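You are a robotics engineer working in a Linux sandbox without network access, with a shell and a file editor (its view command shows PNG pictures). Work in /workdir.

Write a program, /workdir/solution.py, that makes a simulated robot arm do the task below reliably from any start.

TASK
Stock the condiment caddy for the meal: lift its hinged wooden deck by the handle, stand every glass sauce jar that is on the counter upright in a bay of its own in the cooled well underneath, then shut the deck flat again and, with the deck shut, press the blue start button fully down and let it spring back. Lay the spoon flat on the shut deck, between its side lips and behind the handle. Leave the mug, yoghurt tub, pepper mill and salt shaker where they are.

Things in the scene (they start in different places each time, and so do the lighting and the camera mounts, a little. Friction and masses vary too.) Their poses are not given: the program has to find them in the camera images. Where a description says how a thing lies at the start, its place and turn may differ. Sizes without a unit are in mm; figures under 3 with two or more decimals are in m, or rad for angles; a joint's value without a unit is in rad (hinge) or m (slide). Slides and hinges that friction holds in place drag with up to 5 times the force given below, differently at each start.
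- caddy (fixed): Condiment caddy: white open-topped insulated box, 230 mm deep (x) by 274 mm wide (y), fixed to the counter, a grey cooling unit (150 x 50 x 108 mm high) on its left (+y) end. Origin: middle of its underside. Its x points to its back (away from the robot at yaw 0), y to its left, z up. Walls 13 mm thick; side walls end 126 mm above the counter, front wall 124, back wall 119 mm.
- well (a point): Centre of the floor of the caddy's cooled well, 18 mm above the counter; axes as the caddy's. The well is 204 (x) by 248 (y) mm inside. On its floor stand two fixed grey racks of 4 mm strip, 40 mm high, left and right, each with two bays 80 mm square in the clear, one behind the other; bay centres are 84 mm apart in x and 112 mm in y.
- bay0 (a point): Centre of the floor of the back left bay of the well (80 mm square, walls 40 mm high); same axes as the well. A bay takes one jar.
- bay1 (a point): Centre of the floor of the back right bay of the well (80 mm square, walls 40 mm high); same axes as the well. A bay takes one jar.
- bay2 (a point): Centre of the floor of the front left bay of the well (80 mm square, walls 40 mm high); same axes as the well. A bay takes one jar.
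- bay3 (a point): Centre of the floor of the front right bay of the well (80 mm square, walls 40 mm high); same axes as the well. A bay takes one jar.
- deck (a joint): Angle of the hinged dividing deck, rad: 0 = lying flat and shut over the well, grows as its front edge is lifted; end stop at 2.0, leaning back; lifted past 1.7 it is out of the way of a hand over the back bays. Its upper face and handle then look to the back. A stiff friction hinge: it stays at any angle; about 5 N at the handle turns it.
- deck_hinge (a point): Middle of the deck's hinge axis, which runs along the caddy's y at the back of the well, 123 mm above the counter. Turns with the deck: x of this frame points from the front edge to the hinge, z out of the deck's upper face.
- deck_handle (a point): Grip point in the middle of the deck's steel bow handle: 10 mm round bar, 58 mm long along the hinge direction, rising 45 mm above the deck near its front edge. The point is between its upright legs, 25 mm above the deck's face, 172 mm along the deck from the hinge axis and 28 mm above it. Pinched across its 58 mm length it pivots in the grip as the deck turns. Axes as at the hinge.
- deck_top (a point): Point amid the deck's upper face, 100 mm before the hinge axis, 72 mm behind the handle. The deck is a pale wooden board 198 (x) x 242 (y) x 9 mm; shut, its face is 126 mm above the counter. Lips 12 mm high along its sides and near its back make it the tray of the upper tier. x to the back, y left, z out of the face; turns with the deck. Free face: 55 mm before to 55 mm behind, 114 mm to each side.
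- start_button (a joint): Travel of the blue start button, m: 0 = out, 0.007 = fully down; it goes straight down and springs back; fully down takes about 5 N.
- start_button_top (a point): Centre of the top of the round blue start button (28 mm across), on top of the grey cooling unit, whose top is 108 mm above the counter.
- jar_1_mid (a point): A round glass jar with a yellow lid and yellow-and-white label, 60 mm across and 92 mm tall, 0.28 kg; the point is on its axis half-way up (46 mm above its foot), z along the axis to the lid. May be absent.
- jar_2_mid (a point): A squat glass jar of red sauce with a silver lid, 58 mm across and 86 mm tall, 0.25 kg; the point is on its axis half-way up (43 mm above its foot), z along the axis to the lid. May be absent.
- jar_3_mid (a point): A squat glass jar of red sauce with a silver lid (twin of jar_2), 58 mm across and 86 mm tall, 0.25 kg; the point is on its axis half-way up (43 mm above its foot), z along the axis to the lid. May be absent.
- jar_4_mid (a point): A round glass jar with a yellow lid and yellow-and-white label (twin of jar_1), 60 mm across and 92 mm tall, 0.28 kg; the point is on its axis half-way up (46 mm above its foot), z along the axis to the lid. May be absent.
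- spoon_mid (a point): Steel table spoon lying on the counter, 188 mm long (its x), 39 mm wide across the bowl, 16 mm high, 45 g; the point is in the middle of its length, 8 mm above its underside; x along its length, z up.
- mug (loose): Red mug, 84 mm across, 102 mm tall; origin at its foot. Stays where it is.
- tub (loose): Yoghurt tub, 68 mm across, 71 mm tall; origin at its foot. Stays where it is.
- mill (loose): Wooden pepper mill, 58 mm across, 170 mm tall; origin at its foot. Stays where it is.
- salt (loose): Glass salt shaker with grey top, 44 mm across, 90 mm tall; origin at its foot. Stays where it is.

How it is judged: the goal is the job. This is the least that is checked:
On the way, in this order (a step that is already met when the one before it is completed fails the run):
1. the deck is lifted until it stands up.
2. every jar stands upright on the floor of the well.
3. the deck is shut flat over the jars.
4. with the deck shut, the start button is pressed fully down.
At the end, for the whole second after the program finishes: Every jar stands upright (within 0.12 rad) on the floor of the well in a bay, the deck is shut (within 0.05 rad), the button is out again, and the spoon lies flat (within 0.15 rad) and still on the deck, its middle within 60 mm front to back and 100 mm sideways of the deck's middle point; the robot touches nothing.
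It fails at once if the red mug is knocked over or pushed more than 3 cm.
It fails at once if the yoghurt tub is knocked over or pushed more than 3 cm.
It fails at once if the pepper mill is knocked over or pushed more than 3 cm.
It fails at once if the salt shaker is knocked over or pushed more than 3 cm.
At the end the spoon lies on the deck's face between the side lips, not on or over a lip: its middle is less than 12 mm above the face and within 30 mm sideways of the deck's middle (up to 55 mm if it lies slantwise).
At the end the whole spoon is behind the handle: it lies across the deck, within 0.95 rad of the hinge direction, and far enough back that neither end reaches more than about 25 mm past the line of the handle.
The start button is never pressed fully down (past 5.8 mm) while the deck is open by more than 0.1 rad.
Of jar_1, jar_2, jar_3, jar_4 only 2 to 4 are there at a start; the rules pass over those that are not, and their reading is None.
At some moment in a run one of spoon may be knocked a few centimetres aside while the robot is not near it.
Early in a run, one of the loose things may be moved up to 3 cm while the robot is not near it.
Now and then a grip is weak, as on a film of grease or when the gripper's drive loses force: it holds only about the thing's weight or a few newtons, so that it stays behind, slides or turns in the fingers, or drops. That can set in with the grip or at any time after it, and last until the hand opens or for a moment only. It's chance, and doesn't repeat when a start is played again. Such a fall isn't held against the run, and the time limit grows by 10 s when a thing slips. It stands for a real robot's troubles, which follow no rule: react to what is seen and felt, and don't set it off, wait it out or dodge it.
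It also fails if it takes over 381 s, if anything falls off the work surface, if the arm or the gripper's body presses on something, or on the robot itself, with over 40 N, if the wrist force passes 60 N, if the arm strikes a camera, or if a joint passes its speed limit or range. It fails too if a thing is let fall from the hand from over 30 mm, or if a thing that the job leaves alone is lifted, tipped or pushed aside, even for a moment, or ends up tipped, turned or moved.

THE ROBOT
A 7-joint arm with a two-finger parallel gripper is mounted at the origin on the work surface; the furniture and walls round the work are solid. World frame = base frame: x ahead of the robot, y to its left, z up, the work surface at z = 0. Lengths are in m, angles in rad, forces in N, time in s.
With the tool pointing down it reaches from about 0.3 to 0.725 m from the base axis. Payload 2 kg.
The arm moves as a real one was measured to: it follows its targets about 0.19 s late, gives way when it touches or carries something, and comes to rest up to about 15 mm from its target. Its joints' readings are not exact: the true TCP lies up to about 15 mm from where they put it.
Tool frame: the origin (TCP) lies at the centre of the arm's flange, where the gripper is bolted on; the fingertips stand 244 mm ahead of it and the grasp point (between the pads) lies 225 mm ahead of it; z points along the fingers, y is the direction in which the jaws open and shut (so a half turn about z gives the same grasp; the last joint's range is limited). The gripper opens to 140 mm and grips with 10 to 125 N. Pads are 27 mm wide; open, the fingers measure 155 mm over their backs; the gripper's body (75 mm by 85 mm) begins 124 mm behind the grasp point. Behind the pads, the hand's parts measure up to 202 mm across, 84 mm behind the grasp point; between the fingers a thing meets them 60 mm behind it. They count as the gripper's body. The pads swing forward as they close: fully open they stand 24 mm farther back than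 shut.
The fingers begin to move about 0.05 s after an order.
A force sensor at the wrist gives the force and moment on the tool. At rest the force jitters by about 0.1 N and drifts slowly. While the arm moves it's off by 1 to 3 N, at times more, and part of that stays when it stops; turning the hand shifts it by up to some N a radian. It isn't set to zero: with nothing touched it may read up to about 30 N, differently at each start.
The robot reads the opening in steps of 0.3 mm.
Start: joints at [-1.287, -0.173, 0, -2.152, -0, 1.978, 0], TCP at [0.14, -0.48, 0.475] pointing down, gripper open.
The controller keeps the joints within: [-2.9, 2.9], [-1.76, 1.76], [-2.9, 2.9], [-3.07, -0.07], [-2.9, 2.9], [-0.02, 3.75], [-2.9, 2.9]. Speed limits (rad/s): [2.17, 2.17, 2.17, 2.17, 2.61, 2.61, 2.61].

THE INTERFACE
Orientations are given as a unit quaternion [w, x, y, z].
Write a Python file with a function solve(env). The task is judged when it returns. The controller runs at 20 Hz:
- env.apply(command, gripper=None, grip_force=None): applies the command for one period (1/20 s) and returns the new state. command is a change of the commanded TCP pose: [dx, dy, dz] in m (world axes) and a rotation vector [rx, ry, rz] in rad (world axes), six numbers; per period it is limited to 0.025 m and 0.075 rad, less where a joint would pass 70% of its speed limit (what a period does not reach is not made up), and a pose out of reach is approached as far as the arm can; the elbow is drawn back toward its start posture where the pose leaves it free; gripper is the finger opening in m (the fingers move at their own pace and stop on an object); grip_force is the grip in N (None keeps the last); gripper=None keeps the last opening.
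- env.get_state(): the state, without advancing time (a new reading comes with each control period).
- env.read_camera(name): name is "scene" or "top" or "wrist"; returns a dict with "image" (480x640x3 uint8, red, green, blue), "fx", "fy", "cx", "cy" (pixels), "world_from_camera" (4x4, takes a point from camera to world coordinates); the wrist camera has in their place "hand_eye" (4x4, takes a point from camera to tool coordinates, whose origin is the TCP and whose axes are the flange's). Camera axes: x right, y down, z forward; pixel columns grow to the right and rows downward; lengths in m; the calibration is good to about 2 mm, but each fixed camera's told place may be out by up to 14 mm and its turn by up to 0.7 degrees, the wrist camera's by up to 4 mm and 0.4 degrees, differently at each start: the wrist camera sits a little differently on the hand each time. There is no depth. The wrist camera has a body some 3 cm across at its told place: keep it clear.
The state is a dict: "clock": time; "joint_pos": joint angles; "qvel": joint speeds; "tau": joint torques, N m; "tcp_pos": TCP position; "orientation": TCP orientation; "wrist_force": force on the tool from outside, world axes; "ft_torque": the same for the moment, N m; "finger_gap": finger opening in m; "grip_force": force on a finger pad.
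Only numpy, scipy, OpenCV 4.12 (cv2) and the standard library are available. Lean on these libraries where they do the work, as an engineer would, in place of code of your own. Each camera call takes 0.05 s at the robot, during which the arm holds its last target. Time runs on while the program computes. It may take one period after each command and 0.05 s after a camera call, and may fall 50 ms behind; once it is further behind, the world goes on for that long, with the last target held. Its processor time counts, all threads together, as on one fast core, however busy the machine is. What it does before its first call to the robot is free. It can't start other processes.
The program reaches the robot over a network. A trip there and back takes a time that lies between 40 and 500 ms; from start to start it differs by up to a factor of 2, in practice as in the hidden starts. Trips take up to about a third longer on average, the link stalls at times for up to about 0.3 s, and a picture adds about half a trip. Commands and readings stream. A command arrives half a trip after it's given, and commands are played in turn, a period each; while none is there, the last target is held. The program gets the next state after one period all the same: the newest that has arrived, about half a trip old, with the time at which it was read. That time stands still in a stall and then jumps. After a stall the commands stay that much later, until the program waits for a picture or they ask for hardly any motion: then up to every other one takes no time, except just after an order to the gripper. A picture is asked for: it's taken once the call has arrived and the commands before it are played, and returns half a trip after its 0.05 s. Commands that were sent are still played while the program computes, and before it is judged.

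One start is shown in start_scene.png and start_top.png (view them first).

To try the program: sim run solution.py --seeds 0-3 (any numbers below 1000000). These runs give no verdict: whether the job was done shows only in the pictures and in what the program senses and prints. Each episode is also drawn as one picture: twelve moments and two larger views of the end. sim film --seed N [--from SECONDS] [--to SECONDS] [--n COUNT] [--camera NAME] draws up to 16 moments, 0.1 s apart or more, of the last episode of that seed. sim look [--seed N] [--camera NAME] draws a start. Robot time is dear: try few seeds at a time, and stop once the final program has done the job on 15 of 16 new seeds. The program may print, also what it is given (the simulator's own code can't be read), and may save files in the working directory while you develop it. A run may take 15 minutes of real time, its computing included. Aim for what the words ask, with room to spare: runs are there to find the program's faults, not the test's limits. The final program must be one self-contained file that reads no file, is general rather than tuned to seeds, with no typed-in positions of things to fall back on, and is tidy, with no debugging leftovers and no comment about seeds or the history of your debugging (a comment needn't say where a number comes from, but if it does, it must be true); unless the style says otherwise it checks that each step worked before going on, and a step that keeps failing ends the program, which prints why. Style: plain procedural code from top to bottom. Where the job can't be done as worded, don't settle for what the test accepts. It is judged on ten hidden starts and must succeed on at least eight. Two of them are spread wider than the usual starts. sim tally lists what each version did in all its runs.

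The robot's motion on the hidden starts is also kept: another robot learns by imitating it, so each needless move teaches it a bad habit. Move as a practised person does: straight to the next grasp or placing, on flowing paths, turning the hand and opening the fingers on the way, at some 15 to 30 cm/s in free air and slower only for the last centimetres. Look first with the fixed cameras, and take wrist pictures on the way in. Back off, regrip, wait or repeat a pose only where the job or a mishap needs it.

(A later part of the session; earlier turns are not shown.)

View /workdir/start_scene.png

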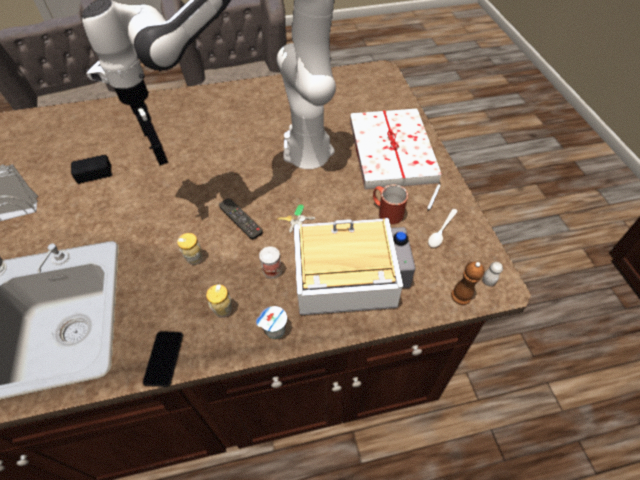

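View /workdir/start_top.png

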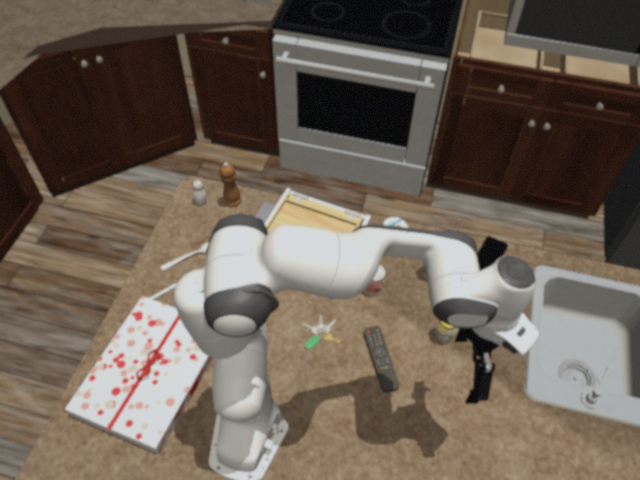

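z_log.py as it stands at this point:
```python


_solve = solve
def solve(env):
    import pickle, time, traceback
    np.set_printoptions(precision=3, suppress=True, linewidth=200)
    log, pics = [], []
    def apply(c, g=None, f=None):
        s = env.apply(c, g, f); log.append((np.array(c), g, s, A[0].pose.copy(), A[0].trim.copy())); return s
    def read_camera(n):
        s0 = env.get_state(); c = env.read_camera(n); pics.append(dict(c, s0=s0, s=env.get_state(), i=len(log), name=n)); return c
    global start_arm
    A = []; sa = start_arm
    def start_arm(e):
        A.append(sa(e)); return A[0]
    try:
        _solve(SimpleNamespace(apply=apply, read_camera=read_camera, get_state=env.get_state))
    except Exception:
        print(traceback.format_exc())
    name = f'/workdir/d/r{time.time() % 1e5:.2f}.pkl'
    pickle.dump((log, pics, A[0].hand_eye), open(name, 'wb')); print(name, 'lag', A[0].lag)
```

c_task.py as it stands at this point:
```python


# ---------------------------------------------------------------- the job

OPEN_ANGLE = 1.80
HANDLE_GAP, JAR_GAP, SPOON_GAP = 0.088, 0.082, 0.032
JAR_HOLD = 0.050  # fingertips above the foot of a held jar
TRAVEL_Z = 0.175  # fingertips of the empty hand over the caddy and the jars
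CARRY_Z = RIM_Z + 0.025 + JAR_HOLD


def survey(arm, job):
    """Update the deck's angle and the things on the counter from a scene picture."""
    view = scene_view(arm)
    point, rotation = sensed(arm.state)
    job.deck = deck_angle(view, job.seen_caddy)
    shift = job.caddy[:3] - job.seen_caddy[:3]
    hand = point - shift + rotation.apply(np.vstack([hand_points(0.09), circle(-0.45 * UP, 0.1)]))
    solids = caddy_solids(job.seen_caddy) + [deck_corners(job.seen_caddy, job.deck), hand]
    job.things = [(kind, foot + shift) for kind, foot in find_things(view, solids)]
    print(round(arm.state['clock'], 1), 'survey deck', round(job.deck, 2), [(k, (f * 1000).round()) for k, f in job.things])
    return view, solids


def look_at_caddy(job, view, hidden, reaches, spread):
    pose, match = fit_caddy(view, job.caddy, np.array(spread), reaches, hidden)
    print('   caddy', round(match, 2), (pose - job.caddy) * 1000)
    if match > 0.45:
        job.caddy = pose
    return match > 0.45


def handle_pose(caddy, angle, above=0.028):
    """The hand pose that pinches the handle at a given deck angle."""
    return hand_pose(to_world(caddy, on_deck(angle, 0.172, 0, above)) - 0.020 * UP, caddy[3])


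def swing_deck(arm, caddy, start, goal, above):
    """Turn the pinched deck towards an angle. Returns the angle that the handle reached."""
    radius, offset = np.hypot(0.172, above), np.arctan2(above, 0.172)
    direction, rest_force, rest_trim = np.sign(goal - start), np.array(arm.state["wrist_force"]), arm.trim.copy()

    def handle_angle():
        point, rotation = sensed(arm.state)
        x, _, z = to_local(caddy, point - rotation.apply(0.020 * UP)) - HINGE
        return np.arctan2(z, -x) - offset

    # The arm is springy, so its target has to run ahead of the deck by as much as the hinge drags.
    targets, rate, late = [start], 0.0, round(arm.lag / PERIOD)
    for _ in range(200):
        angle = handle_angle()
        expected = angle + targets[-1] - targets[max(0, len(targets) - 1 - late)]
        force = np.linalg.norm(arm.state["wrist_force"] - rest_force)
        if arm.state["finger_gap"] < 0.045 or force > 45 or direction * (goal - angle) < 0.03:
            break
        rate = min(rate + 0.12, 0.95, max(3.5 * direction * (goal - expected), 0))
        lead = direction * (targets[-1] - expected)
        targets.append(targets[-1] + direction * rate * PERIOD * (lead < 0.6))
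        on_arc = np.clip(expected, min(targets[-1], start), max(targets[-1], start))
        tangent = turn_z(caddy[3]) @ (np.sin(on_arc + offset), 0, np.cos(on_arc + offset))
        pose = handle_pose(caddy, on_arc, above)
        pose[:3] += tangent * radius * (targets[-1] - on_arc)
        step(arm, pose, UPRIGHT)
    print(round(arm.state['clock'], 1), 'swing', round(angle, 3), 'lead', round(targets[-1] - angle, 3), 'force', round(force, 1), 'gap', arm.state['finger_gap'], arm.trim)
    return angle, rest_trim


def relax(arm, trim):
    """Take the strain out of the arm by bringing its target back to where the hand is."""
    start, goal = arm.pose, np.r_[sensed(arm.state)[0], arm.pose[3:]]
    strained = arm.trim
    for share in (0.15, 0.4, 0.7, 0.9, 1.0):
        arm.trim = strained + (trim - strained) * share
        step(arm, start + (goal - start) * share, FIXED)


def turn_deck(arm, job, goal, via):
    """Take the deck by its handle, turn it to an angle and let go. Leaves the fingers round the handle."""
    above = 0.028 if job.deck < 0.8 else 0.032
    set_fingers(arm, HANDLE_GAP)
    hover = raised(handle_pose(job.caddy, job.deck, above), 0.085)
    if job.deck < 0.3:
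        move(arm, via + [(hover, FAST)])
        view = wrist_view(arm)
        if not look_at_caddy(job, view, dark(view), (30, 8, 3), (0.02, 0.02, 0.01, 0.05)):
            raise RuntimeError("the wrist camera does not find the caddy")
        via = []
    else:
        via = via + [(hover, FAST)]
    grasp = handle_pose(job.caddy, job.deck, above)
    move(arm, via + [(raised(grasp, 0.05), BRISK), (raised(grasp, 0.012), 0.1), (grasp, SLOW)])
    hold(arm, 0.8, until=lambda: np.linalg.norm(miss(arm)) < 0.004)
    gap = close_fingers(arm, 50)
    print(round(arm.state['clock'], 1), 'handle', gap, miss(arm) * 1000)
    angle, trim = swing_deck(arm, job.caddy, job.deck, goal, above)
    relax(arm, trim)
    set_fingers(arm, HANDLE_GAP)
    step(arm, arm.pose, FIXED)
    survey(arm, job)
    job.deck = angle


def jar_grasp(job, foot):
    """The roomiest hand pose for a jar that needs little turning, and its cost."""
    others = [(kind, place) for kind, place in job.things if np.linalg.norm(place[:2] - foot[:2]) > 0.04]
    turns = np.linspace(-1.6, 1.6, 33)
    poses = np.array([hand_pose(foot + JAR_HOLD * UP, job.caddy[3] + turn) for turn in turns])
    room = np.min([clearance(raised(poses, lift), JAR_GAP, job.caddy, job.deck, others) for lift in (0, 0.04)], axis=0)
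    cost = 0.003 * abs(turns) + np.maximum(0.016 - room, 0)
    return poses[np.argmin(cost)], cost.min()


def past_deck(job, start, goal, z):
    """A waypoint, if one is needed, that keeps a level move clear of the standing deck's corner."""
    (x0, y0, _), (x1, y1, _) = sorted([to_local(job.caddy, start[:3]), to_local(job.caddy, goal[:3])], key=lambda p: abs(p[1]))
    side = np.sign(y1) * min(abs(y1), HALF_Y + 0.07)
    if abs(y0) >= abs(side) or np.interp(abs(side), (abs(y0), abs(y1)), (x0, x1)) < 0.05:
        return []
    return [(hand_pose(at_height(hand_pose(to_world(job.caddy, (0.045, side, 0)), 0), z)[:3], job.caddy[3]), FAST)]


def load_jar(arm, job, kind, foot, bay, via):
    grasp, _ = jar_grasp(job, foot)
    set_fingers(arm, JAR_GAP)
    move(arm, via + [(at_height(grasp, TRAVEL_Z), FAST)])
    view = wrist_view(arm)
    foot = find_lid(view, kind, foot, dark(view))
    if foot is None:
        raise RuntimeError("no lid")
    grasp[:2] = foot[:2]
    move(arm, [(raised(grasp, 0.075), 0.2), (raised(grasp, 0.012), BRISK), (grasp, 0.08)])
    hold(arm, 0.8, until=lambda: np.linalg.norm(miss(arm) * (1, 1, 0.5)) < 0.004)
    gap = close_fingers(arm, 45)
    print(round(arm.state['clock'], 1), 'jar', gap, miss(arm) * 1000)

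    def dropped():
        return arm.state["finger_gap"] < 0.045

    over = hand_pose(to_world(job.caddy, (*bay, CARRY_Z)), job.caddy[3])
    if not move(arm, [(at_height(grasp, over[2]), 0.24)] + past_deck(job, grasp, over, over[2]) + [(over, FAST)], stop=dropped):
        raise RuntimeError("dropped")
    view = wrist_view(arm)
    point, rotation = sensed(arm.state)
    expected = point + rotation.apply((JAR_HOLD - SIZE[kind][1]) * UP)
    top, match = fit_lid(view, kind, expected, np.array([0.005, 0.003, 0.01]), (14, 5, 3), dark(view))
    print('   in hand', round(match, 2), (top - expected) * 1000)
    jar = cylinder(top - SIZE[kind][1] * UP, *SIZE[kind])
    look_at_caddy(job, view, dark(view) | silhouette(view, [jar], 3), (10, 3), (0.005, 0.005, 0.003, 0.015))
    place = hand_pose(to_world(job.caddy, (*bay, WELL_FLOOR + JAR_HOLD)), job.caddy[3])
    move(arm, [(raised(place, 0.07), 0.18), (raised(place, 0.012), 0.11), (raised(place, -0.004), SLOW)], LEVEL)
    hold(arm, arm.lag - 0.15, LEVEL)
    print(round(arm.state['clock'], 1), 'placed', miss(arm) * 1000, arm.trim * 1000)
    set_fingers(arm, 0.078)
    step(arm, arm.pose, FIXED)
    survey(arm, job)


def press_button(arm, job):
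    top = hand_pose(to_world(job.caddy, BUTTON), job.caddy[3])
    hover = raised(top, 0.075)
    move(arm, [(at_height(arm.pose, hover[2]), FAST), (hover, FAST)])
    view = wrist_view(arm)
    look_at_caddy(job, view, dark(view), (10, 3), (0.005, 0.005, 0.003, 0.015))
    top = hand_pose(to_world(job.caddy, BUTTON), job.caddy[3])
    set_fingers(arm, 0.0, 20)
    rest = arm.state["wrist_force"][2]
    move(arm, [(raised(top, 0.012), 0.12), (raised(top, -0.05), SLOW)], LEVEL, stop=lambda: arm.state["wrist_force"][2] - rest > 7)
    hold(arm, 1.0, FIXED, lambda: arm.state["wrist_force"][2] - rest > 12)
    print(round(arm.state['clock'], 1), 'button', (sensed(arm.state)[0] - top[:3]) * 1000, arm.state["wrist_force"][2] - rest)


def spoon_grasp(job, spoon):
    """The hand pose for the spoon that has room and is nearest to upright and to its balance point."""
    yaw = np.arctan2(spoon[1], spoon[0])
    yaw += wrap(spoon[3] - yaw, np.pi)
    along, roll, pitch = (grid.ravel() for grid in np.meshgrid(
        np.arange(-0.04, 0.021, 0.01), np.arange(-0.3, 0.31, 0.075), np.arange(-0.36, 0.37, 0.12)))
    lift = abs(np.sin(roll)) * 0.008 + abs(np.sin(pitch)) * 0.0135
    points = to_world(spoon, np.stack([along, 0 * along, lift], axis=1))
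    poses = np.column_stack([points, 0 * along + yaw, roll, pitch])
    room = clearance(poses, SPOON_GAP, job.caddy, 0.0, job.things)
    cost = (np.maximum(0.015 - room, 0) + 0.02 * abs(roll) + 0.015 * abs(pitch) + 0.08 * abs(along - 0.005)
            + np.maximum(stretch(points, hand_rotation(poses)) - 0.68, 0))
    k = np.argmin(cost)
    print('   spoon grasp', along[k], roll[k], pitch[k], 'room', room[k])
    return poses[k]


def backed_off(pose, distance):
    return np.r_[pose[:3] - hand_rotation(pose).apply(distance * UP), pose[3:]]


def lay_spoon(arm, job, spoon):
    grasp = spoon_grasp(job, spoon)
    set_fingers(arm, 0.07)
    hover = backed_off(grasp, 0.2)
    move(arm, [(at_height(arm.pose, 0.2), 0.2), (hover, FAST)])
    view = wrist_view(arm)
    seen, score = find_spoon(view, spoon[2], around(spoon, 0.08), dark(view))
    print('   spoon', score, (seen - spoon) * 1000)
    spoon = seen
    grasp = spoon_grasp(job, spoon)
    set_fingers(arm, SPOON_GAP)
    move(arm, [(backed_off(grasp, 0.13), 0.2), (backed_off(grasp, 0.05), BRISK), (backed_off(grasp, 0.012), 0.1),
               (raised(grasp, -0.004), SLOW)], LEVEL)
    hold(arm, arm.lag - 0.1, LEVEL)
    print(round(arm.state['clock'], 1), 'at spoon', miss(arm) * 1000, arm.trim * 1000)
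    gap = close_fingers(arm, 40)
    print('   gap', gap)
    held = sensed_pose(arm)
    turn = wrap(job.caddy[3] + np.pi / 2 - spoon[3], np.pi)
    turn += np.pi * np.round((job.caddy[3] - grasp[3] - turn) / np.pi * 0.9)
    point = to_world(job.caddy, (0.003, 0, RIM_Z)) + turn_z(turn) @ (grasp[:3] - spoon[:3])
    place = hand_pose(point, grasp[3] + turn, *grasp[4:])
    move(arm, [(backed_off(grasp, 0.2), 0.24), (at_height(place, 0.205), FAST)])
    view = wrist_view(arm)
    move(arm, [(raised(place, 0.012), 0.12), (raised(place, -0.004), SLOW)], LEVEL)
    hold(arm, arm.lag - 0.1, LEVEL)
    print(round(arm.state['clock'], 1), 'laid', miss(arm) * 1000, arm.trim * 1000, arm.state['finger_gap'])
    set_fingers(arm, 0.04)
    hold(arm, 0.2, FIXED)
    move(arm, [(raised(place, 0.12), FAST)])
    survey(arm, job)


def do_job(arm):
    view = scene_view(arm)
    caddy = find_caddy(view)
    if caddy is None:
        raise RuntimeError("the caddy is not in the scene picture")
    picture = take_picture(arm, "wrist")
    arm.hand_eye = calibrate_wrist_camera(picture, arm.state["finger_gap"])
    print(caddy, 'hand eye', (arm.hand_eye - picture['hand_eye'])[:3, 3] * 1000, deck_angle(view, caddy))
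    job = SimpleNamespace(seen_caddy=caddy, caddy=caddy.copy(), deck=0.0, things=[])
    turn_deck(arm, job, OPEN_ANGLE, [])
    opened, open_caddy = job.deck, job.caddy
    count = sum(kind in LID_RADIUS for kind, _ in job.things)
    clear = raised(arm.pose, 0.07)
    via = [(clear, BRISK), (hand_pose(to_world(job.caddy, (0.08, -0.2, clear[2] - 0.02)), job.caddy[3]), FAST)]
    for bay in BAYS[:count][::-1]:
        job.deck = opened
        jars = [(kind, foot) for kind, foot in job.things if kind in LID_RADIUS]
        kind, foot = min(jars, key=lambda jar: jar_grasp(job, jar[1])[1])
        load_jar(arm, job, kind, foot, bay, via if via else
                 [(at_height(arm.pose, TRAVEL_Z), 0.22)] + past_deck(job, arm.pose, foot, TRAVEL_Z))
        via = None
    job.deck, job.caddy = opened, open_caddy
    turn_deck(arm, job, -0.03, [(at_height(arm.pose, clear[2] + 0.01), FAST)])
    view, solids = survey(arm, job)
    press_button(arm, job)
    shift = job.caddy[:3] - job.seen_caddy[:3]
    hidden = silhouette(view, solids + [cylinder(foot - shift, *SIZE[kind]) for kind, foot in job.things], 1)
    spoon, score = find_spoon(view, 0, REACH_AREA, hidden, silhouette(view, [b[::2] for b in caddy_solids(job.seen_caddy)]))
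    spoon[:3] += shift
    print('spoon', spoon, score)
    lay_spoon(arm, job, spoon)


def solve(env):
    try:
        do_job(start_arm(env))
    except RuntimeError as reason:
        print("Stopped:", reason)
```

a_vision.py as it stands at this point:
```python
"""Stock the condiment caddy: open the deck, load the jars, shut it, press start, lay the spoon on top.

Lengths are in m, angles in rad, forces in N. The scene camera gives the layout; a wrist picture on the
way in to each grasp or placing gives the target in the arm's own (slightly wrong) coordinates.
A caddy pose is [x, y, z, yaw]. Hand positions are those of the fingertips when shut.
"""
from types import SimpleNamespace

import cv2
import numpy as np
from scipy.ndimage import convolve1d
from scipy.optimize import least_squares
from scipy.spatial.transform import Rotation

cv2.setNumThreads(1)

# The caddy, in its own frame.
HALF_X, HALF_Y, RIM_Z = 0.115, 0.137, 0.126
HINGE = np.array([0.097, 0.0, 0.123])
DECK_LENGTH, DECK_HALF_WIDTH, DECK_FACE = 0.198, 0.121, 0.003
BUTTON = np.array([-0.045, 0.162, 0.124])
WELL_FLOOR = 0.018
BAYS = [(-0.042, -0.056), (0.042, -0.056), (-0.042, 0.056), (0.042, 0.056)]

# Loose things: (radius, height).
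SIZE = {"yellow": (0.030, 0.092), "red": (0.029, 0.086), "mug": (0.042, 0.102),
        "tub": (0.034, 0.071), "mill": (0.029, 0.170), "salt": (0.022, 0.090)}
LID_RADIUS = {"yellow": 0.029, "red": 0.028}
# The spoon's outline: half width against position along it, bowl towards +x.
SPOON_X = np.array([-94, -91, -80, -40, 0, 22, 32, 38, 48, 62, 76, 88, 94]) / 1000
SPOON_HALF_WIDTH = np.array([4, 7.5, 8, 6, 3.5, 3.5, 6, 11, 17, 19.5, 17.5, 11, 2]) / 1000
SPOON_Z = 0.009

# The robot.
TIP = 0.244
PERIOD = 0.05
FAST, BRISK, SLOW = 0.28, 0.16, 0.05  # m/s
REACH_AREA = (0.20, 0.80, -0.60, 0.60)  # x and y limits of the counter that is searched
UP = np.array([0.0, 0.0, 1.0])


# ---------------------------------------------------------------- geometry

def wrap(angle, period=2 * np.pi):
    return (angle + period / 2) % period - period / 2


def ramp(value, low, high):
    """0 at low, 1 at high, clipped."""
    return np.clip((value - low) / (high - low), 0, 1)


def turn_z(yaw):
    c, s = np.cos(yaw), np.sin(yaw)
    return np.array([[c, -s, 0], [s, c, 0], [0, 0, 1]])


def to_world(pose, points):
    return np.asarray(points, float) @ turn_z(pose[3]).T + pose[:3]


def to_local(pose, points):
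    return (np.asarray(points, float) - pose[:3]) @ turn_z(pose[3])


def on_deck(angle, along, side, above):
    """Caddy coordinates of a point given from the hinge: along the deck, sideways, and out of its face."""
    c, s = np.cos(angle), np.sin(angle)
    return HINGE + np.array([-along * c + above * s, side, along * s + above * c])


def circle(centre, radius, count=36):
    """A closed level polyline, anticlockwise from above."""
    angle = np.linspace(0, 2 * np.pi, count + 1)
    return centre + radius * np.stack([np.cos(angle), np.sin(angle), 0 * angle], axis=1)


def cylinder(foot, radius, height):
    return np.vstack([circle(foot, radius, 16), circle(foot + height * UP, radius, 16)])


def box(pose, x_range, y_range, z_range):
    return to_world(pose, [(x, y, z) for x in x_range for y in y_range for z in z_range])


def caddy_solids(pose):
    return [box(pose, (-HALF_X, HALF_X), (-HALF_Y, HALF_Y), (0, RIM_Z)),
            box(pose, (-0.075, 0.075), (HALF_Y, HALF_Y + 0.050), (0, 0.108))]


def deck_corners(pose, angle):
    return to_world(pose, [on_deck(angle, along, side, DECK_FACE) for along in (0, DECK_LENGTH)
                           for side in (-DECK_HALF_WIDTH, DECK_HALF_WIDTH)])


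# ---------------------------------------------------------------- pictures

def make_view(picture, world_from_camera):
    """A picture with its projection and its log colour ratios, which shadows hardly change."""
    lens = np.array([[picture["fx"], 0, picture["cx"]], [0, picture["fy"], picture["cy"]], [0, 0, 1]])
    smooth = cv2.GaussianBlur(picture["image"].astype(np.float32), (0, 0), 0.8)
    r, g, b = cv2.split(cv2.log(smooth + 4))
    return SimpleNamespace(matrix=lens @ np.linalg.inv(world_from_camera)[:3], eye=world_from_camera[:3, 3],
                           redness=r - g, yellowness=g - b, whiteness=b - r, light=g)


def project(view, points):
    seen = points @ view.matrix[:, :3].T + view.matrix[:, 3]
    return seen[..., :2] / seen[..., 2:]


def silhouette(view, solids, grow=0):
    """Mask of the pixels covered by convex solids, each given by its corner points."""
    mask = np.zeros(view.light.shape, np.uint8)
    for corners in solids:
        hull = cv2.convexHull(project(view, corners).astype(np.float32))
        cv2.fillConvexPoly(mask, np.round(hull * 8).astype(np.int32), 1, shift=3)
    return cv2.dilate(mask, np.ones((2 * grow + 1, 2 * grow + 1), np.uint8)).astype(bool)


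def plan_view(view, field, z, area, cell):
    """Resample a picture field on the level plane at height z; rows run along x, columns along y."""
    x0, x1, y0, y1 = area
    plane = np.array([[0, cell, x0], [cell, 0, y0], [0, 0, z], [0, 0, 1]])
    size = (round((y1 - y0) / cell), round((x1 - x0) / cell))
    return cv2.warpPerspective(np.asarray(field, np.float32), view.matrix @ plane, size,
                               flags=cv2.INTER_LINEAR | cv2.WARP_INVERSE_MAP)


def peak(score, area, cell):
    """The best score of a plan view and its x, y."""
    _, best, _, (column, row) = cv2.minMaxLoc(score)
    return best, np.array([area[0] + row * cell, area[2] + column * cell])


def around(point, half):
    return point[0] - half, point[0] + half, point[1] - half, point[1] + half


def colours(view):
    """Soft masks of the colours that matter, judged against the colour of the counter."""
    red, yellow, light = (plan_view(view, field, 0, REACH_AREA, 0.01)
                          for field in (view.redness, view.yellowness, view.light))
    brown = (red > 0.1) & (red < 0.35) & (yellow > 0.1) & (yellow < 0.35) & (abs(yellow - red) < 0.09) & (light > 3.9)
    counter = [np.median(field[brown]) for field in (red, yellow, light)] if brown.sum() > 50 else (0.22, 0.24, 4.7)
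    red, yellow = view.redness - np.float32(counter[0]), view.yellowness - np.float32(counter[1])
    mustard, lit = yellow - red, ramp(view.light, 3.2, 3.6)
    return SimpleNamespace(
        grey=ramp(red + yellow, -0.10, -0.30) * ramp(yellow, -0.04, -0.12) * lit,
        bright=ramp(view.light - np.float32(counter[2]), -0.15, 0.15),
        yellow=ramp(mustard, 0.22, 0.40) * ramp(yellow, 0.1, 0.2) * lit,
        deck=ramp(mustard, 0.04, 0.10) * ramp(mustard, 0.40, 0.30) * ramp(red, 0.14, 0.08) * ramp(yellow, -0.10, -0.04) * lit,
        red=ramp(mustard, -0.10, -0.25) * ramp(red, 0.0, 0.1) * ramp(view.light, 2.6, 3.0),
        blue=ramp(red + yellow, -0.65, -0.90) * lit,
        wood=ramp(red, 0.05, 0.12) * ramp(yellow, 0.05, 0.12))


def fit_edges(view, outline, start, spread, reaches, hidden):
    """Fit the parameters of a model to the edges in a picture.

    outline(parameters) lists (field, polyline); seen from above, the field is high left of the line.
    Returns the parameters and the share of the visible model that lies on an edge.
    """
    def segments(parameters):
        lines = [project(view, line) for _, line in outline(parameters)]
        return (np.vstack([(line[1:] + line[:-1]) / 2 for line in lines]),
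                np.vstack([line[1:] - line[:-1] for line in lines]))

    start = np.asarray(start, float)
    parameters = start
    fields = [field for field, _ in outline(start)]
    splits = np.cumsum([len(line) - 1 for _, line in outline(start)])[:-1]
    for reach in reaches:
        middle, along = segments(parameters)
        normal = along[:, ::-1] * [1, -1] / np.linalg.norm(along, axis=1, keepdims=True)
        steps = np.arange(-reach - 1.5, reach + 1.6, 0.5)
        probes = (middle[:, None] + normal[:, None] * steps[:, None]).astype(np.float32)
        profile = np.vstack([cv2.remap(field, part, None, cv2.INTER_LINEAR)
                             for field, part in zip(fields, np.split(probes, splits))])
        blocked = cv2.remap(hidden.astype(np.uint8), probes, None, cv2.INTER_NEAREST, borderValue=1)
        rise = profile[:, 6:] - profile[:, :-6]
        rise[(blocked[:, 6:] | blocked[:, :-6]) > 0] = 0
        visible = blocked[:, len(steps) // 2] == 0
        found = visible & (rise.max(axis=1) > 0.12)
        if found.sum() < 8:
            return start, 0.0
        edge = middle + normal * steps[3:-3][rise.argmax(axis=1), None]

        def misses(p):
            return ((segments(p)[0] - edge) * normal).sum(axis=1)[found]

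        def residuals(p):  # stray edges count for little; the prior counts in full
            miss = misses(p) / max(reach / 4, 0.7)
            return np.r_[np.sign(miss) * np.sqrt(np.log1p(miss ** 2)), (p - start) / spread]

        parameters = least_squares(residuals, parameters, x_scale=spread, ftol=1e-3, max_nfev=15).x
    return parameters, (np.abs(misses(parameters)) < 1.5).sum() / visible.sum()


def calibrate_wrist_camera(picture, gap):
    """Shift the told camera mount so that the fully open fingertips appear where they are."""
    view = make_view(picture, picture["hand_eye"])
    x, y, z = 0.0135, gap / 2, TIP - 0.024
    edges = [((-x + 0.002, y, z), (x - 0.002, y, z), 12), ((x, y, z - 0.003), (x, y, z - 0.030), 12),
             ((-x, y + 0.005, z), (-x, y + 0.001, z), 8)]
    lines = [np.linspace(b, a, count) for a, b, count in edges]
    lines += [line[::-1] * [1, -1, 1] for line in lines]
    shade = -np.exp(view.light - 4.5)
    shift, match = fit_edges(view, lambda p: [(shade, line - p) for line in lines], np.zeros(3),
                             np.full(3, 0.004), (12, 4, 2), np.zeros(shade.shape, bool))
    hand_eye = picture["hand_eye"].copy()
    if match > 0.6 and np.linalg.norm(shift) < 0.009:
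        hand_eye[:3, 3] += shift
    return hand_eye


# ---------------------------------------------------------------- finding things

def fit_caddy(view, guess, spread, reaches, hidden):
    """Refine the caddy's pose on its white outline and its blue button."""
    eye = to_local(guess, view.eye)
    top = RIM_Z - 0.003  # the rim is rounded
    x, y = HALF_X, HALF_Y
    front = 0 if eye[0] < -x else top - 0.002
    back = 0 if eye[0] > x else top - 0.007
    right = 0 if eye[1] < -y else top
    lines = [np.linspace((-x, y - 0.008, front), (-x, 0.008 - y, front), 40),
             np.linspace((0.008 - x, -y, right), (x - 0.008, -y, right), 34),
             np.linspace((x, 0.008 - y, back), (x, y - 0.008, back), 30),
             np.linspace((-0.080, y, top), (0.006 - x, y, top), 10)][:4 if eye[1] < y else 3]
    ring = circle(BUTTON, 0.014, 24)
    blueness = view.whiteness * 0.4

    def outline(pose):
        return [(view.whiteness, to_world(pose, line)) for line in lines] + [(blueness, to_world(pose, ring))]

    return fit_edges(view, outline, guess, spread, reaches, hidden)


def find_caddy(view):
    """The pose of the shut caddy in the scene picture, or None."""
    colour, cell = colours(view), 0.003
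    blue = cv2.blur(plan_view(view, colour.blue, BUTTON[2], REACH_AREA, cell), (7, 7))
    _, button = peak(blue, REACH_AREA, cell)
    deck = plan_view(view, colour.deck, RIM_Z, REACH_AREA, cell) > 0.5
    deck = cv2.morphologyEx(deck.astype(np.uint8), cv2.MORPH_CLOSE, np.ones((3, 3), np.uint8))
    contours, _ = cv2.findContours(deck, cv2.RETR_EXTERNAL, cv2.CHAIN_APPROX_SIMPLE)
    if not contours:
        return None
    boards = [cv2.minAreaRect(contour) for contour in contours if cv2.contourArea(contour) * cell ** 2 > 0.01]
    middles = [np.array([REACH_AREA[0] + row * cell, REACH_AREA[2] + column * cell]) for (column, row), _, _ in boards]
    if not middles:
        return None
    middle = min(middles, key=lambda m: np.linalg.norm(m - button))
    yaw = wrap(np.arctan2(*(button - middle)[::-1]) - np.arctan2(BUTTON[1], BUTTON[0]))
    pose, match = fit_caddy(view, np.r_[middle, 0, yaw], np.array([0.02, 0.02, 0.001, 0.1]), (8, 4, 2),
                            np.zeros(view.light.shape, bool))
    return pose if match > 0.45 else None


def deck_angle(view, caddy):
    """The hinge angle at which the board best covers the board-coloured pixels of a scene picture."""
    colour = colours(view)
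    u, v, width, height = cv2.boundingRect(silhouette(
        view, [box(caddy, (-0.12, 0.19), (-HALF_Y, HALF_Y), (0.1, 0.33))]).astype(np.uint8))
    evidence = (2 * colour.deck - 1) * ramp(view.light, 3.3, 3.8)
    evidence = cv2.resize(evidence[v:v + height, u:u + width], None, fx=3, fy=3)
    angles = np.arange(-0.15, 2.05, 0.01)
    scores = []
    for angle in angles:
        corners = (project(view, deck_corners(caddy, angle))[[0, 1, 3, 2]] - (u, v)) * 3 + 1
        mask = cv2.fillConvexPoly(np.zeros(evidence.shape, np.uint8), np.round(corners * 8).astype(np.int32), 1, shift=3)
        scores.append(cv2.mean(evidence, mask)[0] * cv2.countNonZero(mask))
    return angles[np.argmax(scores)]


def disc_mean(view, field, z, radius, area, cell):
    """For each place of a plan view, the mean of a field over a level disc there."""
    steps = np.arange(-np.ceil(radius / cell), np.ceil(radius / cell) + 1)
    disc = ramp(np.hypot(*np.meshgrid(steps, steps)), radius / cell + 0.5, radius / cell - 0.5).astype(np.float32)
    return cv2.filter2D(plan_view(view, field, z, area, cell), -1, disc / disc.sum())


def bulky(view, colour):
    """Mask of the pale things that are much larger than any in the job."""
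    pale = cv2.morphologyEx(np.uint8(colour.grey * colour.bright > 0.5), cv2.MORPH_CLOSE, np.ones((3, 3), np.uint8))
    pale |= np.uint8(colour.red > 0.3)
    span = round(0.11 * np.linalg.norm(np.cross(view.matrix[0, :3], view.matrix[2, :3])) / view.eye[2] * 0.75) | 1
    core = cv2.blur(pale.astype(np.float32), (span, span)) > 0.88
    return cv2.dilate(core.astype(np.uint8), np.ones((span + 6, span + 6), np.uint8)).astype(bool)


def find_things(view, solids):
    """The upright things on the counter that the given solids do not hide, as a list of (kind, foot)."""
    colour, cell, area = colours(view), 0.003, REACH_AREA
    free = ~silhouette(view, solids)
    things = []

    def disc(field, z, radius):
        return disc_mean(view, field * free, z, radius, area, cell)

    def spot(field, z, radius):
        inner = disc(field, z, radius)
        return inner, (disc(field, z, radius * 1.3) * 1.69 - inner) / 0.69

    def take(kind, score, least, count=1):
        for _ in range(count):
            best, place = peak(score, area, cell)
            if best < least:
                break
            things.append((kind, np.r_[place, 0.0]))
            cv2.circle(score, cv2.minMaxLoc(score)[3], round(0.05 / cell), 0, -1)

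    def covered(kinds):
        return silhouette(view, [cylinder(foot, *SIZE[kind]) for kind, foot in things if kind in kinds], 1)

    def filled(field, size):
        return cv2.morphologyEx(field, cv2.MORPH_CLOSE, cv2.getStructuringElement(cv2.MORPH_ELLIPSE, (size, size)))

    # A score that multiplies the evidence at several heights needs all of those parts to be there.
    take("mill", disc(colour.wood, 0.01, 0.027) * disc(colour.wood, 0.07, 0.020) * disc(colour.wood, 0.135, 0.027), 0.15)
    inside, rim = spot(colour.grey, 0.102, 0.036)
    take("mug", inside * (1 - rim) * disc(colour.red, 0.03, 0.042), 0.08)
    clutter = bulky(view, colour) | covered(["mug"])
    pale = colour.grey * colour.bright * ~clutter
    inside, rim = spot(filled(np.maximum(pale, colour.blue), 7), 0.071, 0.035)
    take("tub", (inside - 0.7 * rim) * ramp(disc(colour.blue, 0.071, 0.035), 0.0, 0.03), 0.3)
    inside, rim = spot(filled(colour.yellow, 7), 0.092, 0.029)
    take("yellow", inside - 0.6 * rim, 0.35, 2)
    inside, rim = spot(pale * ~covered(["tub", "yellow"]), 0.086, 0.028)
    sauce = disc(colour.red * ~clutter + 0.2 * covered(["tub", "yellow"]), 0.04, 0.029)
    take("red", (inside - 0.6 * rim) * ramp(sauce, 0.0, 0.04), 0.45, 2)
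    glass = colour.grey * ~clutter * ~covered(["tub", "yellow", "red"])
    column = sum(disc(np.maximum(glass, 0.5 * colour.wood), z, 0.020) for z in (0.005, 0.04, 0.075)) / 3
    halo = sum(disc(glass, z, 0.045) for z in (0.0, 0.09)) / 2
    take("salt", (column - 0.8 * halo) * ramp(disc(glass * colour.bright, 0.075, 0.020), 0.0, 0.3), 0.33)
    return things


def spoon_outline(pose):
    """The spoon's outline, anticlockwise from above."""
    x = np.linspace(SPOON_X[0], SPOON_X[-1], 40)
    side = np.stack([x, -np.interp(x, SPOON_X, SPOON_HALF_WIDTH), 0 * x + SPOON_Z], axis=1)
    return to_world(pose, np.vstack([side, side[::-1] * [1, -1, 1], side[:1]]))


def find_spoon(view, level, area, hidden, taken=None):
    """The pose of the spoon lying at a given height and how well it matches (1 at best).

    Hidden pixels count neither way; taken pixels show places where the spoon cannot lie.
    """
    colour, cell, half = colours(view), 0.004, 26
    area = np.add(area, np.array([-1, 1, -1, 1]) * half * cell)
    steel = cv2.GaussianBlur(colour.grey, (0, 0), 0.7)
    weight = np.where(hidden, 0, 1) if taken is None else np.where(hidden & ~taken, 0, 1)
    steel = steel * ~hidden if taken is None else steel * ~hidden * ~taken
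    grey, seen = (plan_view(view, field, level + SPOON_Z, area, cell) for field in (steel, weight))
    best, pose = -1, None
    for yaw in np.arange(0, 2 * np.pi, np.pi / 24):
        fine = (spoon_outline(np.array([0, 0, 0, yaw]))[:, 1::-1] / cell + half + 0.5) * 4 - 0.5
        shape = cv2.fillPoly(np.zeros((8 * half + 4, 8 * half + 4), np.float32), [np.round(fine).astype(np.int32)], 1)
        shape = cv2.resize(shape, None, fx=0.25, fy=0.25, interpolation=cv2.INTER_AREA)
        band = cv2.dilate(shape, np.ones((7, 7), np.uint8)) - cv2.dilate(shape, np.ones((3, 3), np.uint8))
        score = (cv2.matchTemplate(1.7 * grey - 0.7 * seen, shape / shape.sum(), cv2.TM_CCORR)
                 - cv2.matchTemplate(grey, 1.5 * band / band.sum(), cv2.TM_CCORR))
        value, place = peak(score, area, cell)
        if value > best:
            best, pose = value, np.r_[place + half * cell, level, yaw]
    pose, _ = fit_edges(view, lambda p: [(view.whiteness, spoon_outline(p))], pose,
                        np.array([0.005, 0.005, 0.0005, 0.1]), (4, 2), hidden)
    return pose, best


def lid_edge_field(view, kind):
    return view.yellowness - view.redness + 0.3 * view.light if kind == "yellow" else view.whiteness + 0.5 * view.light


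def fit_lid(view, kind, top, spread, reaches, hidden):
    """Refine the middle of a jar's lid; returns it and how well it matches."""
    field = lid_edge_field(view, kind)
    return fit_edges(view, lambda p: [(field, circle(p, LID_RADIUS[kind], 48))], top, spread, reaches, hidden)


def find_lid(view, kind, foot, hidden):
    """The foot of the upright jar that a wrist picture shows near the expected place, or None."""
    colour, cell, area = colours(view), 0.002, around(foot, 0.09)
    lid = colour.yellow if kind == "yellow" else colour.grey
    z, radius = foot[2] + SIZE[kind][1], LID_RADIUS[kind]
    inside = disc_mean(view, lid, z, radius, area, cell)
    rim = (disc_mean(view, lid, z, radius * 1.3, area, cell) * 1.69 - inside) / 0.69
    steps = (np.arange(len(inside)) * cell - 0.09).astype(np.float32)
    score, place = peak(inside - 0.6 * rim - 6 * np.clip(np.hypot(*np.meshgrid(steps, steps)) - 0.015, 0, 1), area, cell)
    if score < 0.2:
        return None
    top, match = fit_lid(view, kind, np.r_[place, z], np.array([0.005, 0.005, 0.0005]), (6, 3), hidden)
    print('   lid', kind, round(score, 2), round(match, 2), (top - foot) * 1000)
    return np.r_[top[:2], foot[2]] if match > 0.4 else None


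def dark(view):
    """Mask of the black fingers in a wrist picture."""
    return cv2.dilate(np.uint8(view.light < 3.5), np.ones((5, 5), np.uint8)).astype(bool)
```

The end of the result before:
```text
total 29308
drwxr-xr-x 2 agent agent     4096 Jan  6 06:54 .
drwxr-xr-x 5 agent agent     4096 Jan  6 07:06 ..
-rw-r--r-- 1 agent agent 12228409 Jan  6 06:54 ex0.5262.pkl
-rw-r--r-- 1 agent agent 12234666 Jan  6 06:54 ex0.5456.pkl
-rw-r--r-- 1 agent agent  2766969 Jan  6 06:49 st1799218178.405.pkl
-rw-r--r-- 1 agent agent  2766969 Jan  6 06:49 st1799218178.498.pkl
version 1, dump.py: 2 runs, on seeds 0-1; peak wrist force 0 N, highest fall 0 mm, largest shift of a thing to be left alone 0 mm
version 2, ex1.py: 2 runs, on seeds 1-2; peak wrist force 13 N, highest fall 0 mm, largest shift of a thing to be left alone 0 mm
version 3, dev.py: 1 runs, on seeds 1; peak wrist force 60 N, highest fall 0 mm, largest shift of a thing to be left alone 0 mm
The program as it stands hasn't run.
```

```bash
cd /workdir; cat > z_log.py <<'E'


_solve = solve
def solve(env):
    import pickle, time, traceback
    np.set_printoptions(precision=3, suppress=True, linewidth=200)
    name = f'/workdir/d/r{time.time() % 1e5:.2f}.pkl'; print(name)
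    out = open(name, 'wb')
    def put(*x): pickle.dump(x, out); out.flush()
    def apply(c, g=None, f=None):
        s = env.apply(c, g, f); put('s', np.array(c), g, s, A[0].trail[-1][1].copy(), A[0].trim.copy()); return s
    def read_camera(n):
        s0 = env.get_state(); c = env.read_camera(n); put('p', dict(c, s0=s0, s=env.get_state(), name=n, he=A[0].hand_eye)); return c
    global start_arm
    A = []; sa = start_arm
    def start_arm(e):
        A.append(sa(e)); return A[0]
    try:
        _solve(SimpleNamespace(apply=apply, read_camera=read_camera, get_state=env.get_state))
    except Exception:
        print(traceback.format_exc())
    print('lag', A[0].lag)
E
cat > lg.py <<'E'
import pickle,numpy as np,cv2,sys
from scipy.spatial.transform import Rotation
np.set_printoptions(precision=1,suppress=True,linewidth=220)
def load(f):
    log,pics=[],[]
    with open(f,'rb') as h:
        while 1:
            try: x=pickle.load(h)
            except Exception: break
            if x[0]=='s': log.append(x[1:])
            else: x[1]['i']=len(log);pics.append(x[1])
    return log,pics
def tip(s):
    r=Rotation.from_quat(np.roll(s['orientation'],-1));return s['tcp_pos']+r.apply([0,0,.244]),r
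def T(p):
    if p['name']!='wrist': return p['world_from_camera']
    M=np.eye(4);M[:3,:3]=tip(p['s'])[1].as_matrix();M[:3,3]=p['s']['tcp_pos'];return M@(p['he'] if p['he'] is not None else p['hand_eye'])
def sheet(ims,n,f='m.png'):
    ims=list(ims)+[ims[0]*0]*(-len(ims)%n);cv2.imwrite(f,np.vstack([np.hstack(ims[i:i+n]) for i in range(0,len(ims),n)]))
if __name__=='__main__':
    log,pics=load(sys.argv[1])
    if len(sys.argv)>2:
        t0,t1,k=float(sys.argv[2]),float(sys.argv[3]),int(sys.argv[4]);f0=log[0][2]['wrist_force'];pi={p['i'] for p in pics}
        for i,(c,g,s,ref,tr) in enumerate(log):
            if t0<=s['clock']<=t1 and (i%k==0 or g is not None or i in pi):
                p,r=tip(s);print('P' if i in pi else ' ',f"{s['clock']:.2f}",'ref',ref*1e3,'at',p*1e3,'tilt',r.apply([0,0,1])[:2]*1e3,'trim',tr[:3]*1e3,'F',s['wrist_force']-f0,round(s['finger_gap']*1e3,1),round(s['grip_force'],1),g if g is not None else '')
    else:
        ims=[]
        for p in pics[2:]:
            if p['name']=='wrist':
                im=p['image'][...,::-1].copy();cv2.putText(im,f"{p['s']['clock']:.1f}",(5,25),0,0.8,(0,255,0),2);ims.append(im)
        sheet(ims,3)
E
python3 - <<'E'
s=open('c_task.py').read()
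s=s.replace('''    hidden = silhouette(view, solids + [cylinder(foot - shift, *SIZE[kind]) for kind, foot in job.things], 1)
    spoon, score = find_spoon(view, 0, REACH_AREA, hidden, silhouette(view, [b[::2] for b in caddy_solids(job.seen_caddy)]))
''','''    colour = colours(view)
    hidden = silhouette(view, solids + [cylinder(foot - shift, *SIZE[kind]) for kind, foot in job.things if kind != "mill"], 1) | (colour.wood > 0.3)
    spoon, score = find_spoon(view, 0, REACH_AREA, hidden, bulky(view, colour) | silhouette(view, [b[::2] for b in caddy_solids(job.seen_caddy)]))
''')
s=s.replace("    spoon = seen\n","    if score < 0.45:\n        raise RuntimeError('no spoon')\n    spoon = seen\n")
s=s.replace("force > 45 or","force > 45 or (goal < 0 and angle < 0.06 and force > 25) or")
open('c_task.py','w').write(s)
E
cat a_vision.py b_motion.py c_task.py z_log.py > dev.py; sim run dev.py --seeds 2
```

```text
seed 2: ran (55.63 s, 0.99 s of it while the program computed)
  peaks (forces smoothed over 0.04 s; joint_speed as a share of its limit): {'wrist_N': 33.66, 'joint_speed': 0.59}
  printed:
    /workdir/d/r19300.32.pkl
    [ 0.52  -0.004  0.    -0.123] hand eye [-2.227  0.021 -0.45 ] -0.049999999999999906
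       caddy 0.84 [ 15.086 -20.86    2.411  -8.628]
    5.6 handle 0.055931999999999996 [1.056 2.967 0.89 ]
    8.2 swing 1.778 lead 0.146 force 5.5 gap 0.054984 [ 0.002 -0.002 -0.001 -0.022 -0.02  -0.012]
    8.9 survey deck 1.76 [('mill', array([680., 306.,   2.])), ('mug', array([ 602., -387.,    2.])), ('tub', array([ 701., -210.,    2.])), ('yellow', array([ 482., -345.,    2.])), ('yellow', array([ 395., -393.,    2.])), ('salt', array([716., 417.,   2.]))]
       lid yellow 0.79 0.48 [-15.567  -2.473  91.472]
    14.2 jar 0.055299999999999995 [-1.014  1.454 -0.693]
       in hand 0.67 [ 0.365  0.036 -3.949]
       caddy 0.8 [-2.89  -1.694 -3.246 -6.202]
    18.8 placed [-1.424  0.089  6.183] [  2.815  -3.408   8.025 -19.747 -14.248  -8.843]
    19.4 survey deck 1.75 [('mill', array([677., 304.,  -1.])), ('mug', array([365., 241.,  -1.])), ('tub', array([ 698., -212.,   -1.])), ('yellow', array([ 392., -392.,   -1.])), ('red', array([ 629., -311.,   -1.])), ('red', array([ 587., -395.,   -1.])), ('salt', array([713., 415.,  -1.]))]
       lid yellow 0.82 0.54 [-12.638  -3.152  91.489]
    24.2 jar 0.055299999999999995 [ 1.354 -0.398  2.848]
       in hand 0.58 [-3.55   1.134 -8.219]
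       caddy 0.79 [-0.73  -0.636  3.714 -1.675]
    29.0 placed [-0.921  4.636  5.692] [  3.619  -1.709   7.508 -12.928 -16.398 -10.421]
    29.5 survey deck 1.75 [('mill', array([676., 304.,   3.])), ('mug', array([364., 241.,   3.])), ('tub', array([ 697., -212.,    3.])), ('red', array([ 625., -311.,    3.])), ('red', array([ 586., -395.,    3.])), ('salt', array([712., 415.,   3.]))]
    34.2 handle 0.054984 [ 4.227  1.866 -1.154]
    37.0 swing -0.001 lead -0.306 force 15.1 gap 0.054984 [ 0.    -0.003 -0.001  0.006  0.021 -0.023]
    37.9 survey deck -0.06 [('mill', array([680., 306.,   2.])), ('mug', array([368., 243.,   2.])), ('tub', array([ 701., -207.,    2.])), ('red', array([ 629., -309.,    2.])), ('red', array([ 590., -393.,    2.])), ('salt', array([719., 414.,   2.]))]
    38.4 survey deck -0.06 [('mill', array([680., 306.,   2.])), ('mug', array([368., 243.,   2.])), ('tub', array([ 701., -207.,    2.])), ('red', array([ 629., -309.,    2.])), ('red', array([ 590., -393.,    2.])), ('salt', array([716., 417.,   2.]))]
       caddy 1.0 [-1.334  1.547  2.147 -4.967]
    42.1 button [-2.399  0.755 -2.949] 15.432173772087811
    spoon [0.519 0.375 0.005 3.236] 0.5766159296035767
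       spoon grasp 6.938893903907228e-18 5.551115123125783e-17 0.0 room 0.0856555408680156
       spoon 0.7403295040130615 [ 8.702  3.479  0.25  -8.918]
       spoon grasp 6.938893903907228e-18 5.551115123125783e-17 0.0 room 0.07839450606041523
    47.1 at spoon [0.308 0.78  1.475] [  3.604  -0.15   -4.114  -6.527 -20.06   -8.975]
       gap 0.026543999999999998
    52.6 laid [-1.435 -0.2    2.886] [  3.381   3.689   1.153  14.596 -15.049  -6.519] 0.026543999999999998
    54.1 survey deck -0.05 [('mill', array([679., 308.,   5.])), ('mug', array([367., 245.,   5.])), ('tub', array([ 700., -205.,    5.])), ('red', array([ 628., -307.,    5.])), ('red', array([ 589., -391.,    5.])), ('salt', array([718., 416.,   5.]))]
    lag 0.4478000000000001
seed 2 drawn, picture: /workdir/pics/film_6_2.png
1 run
```

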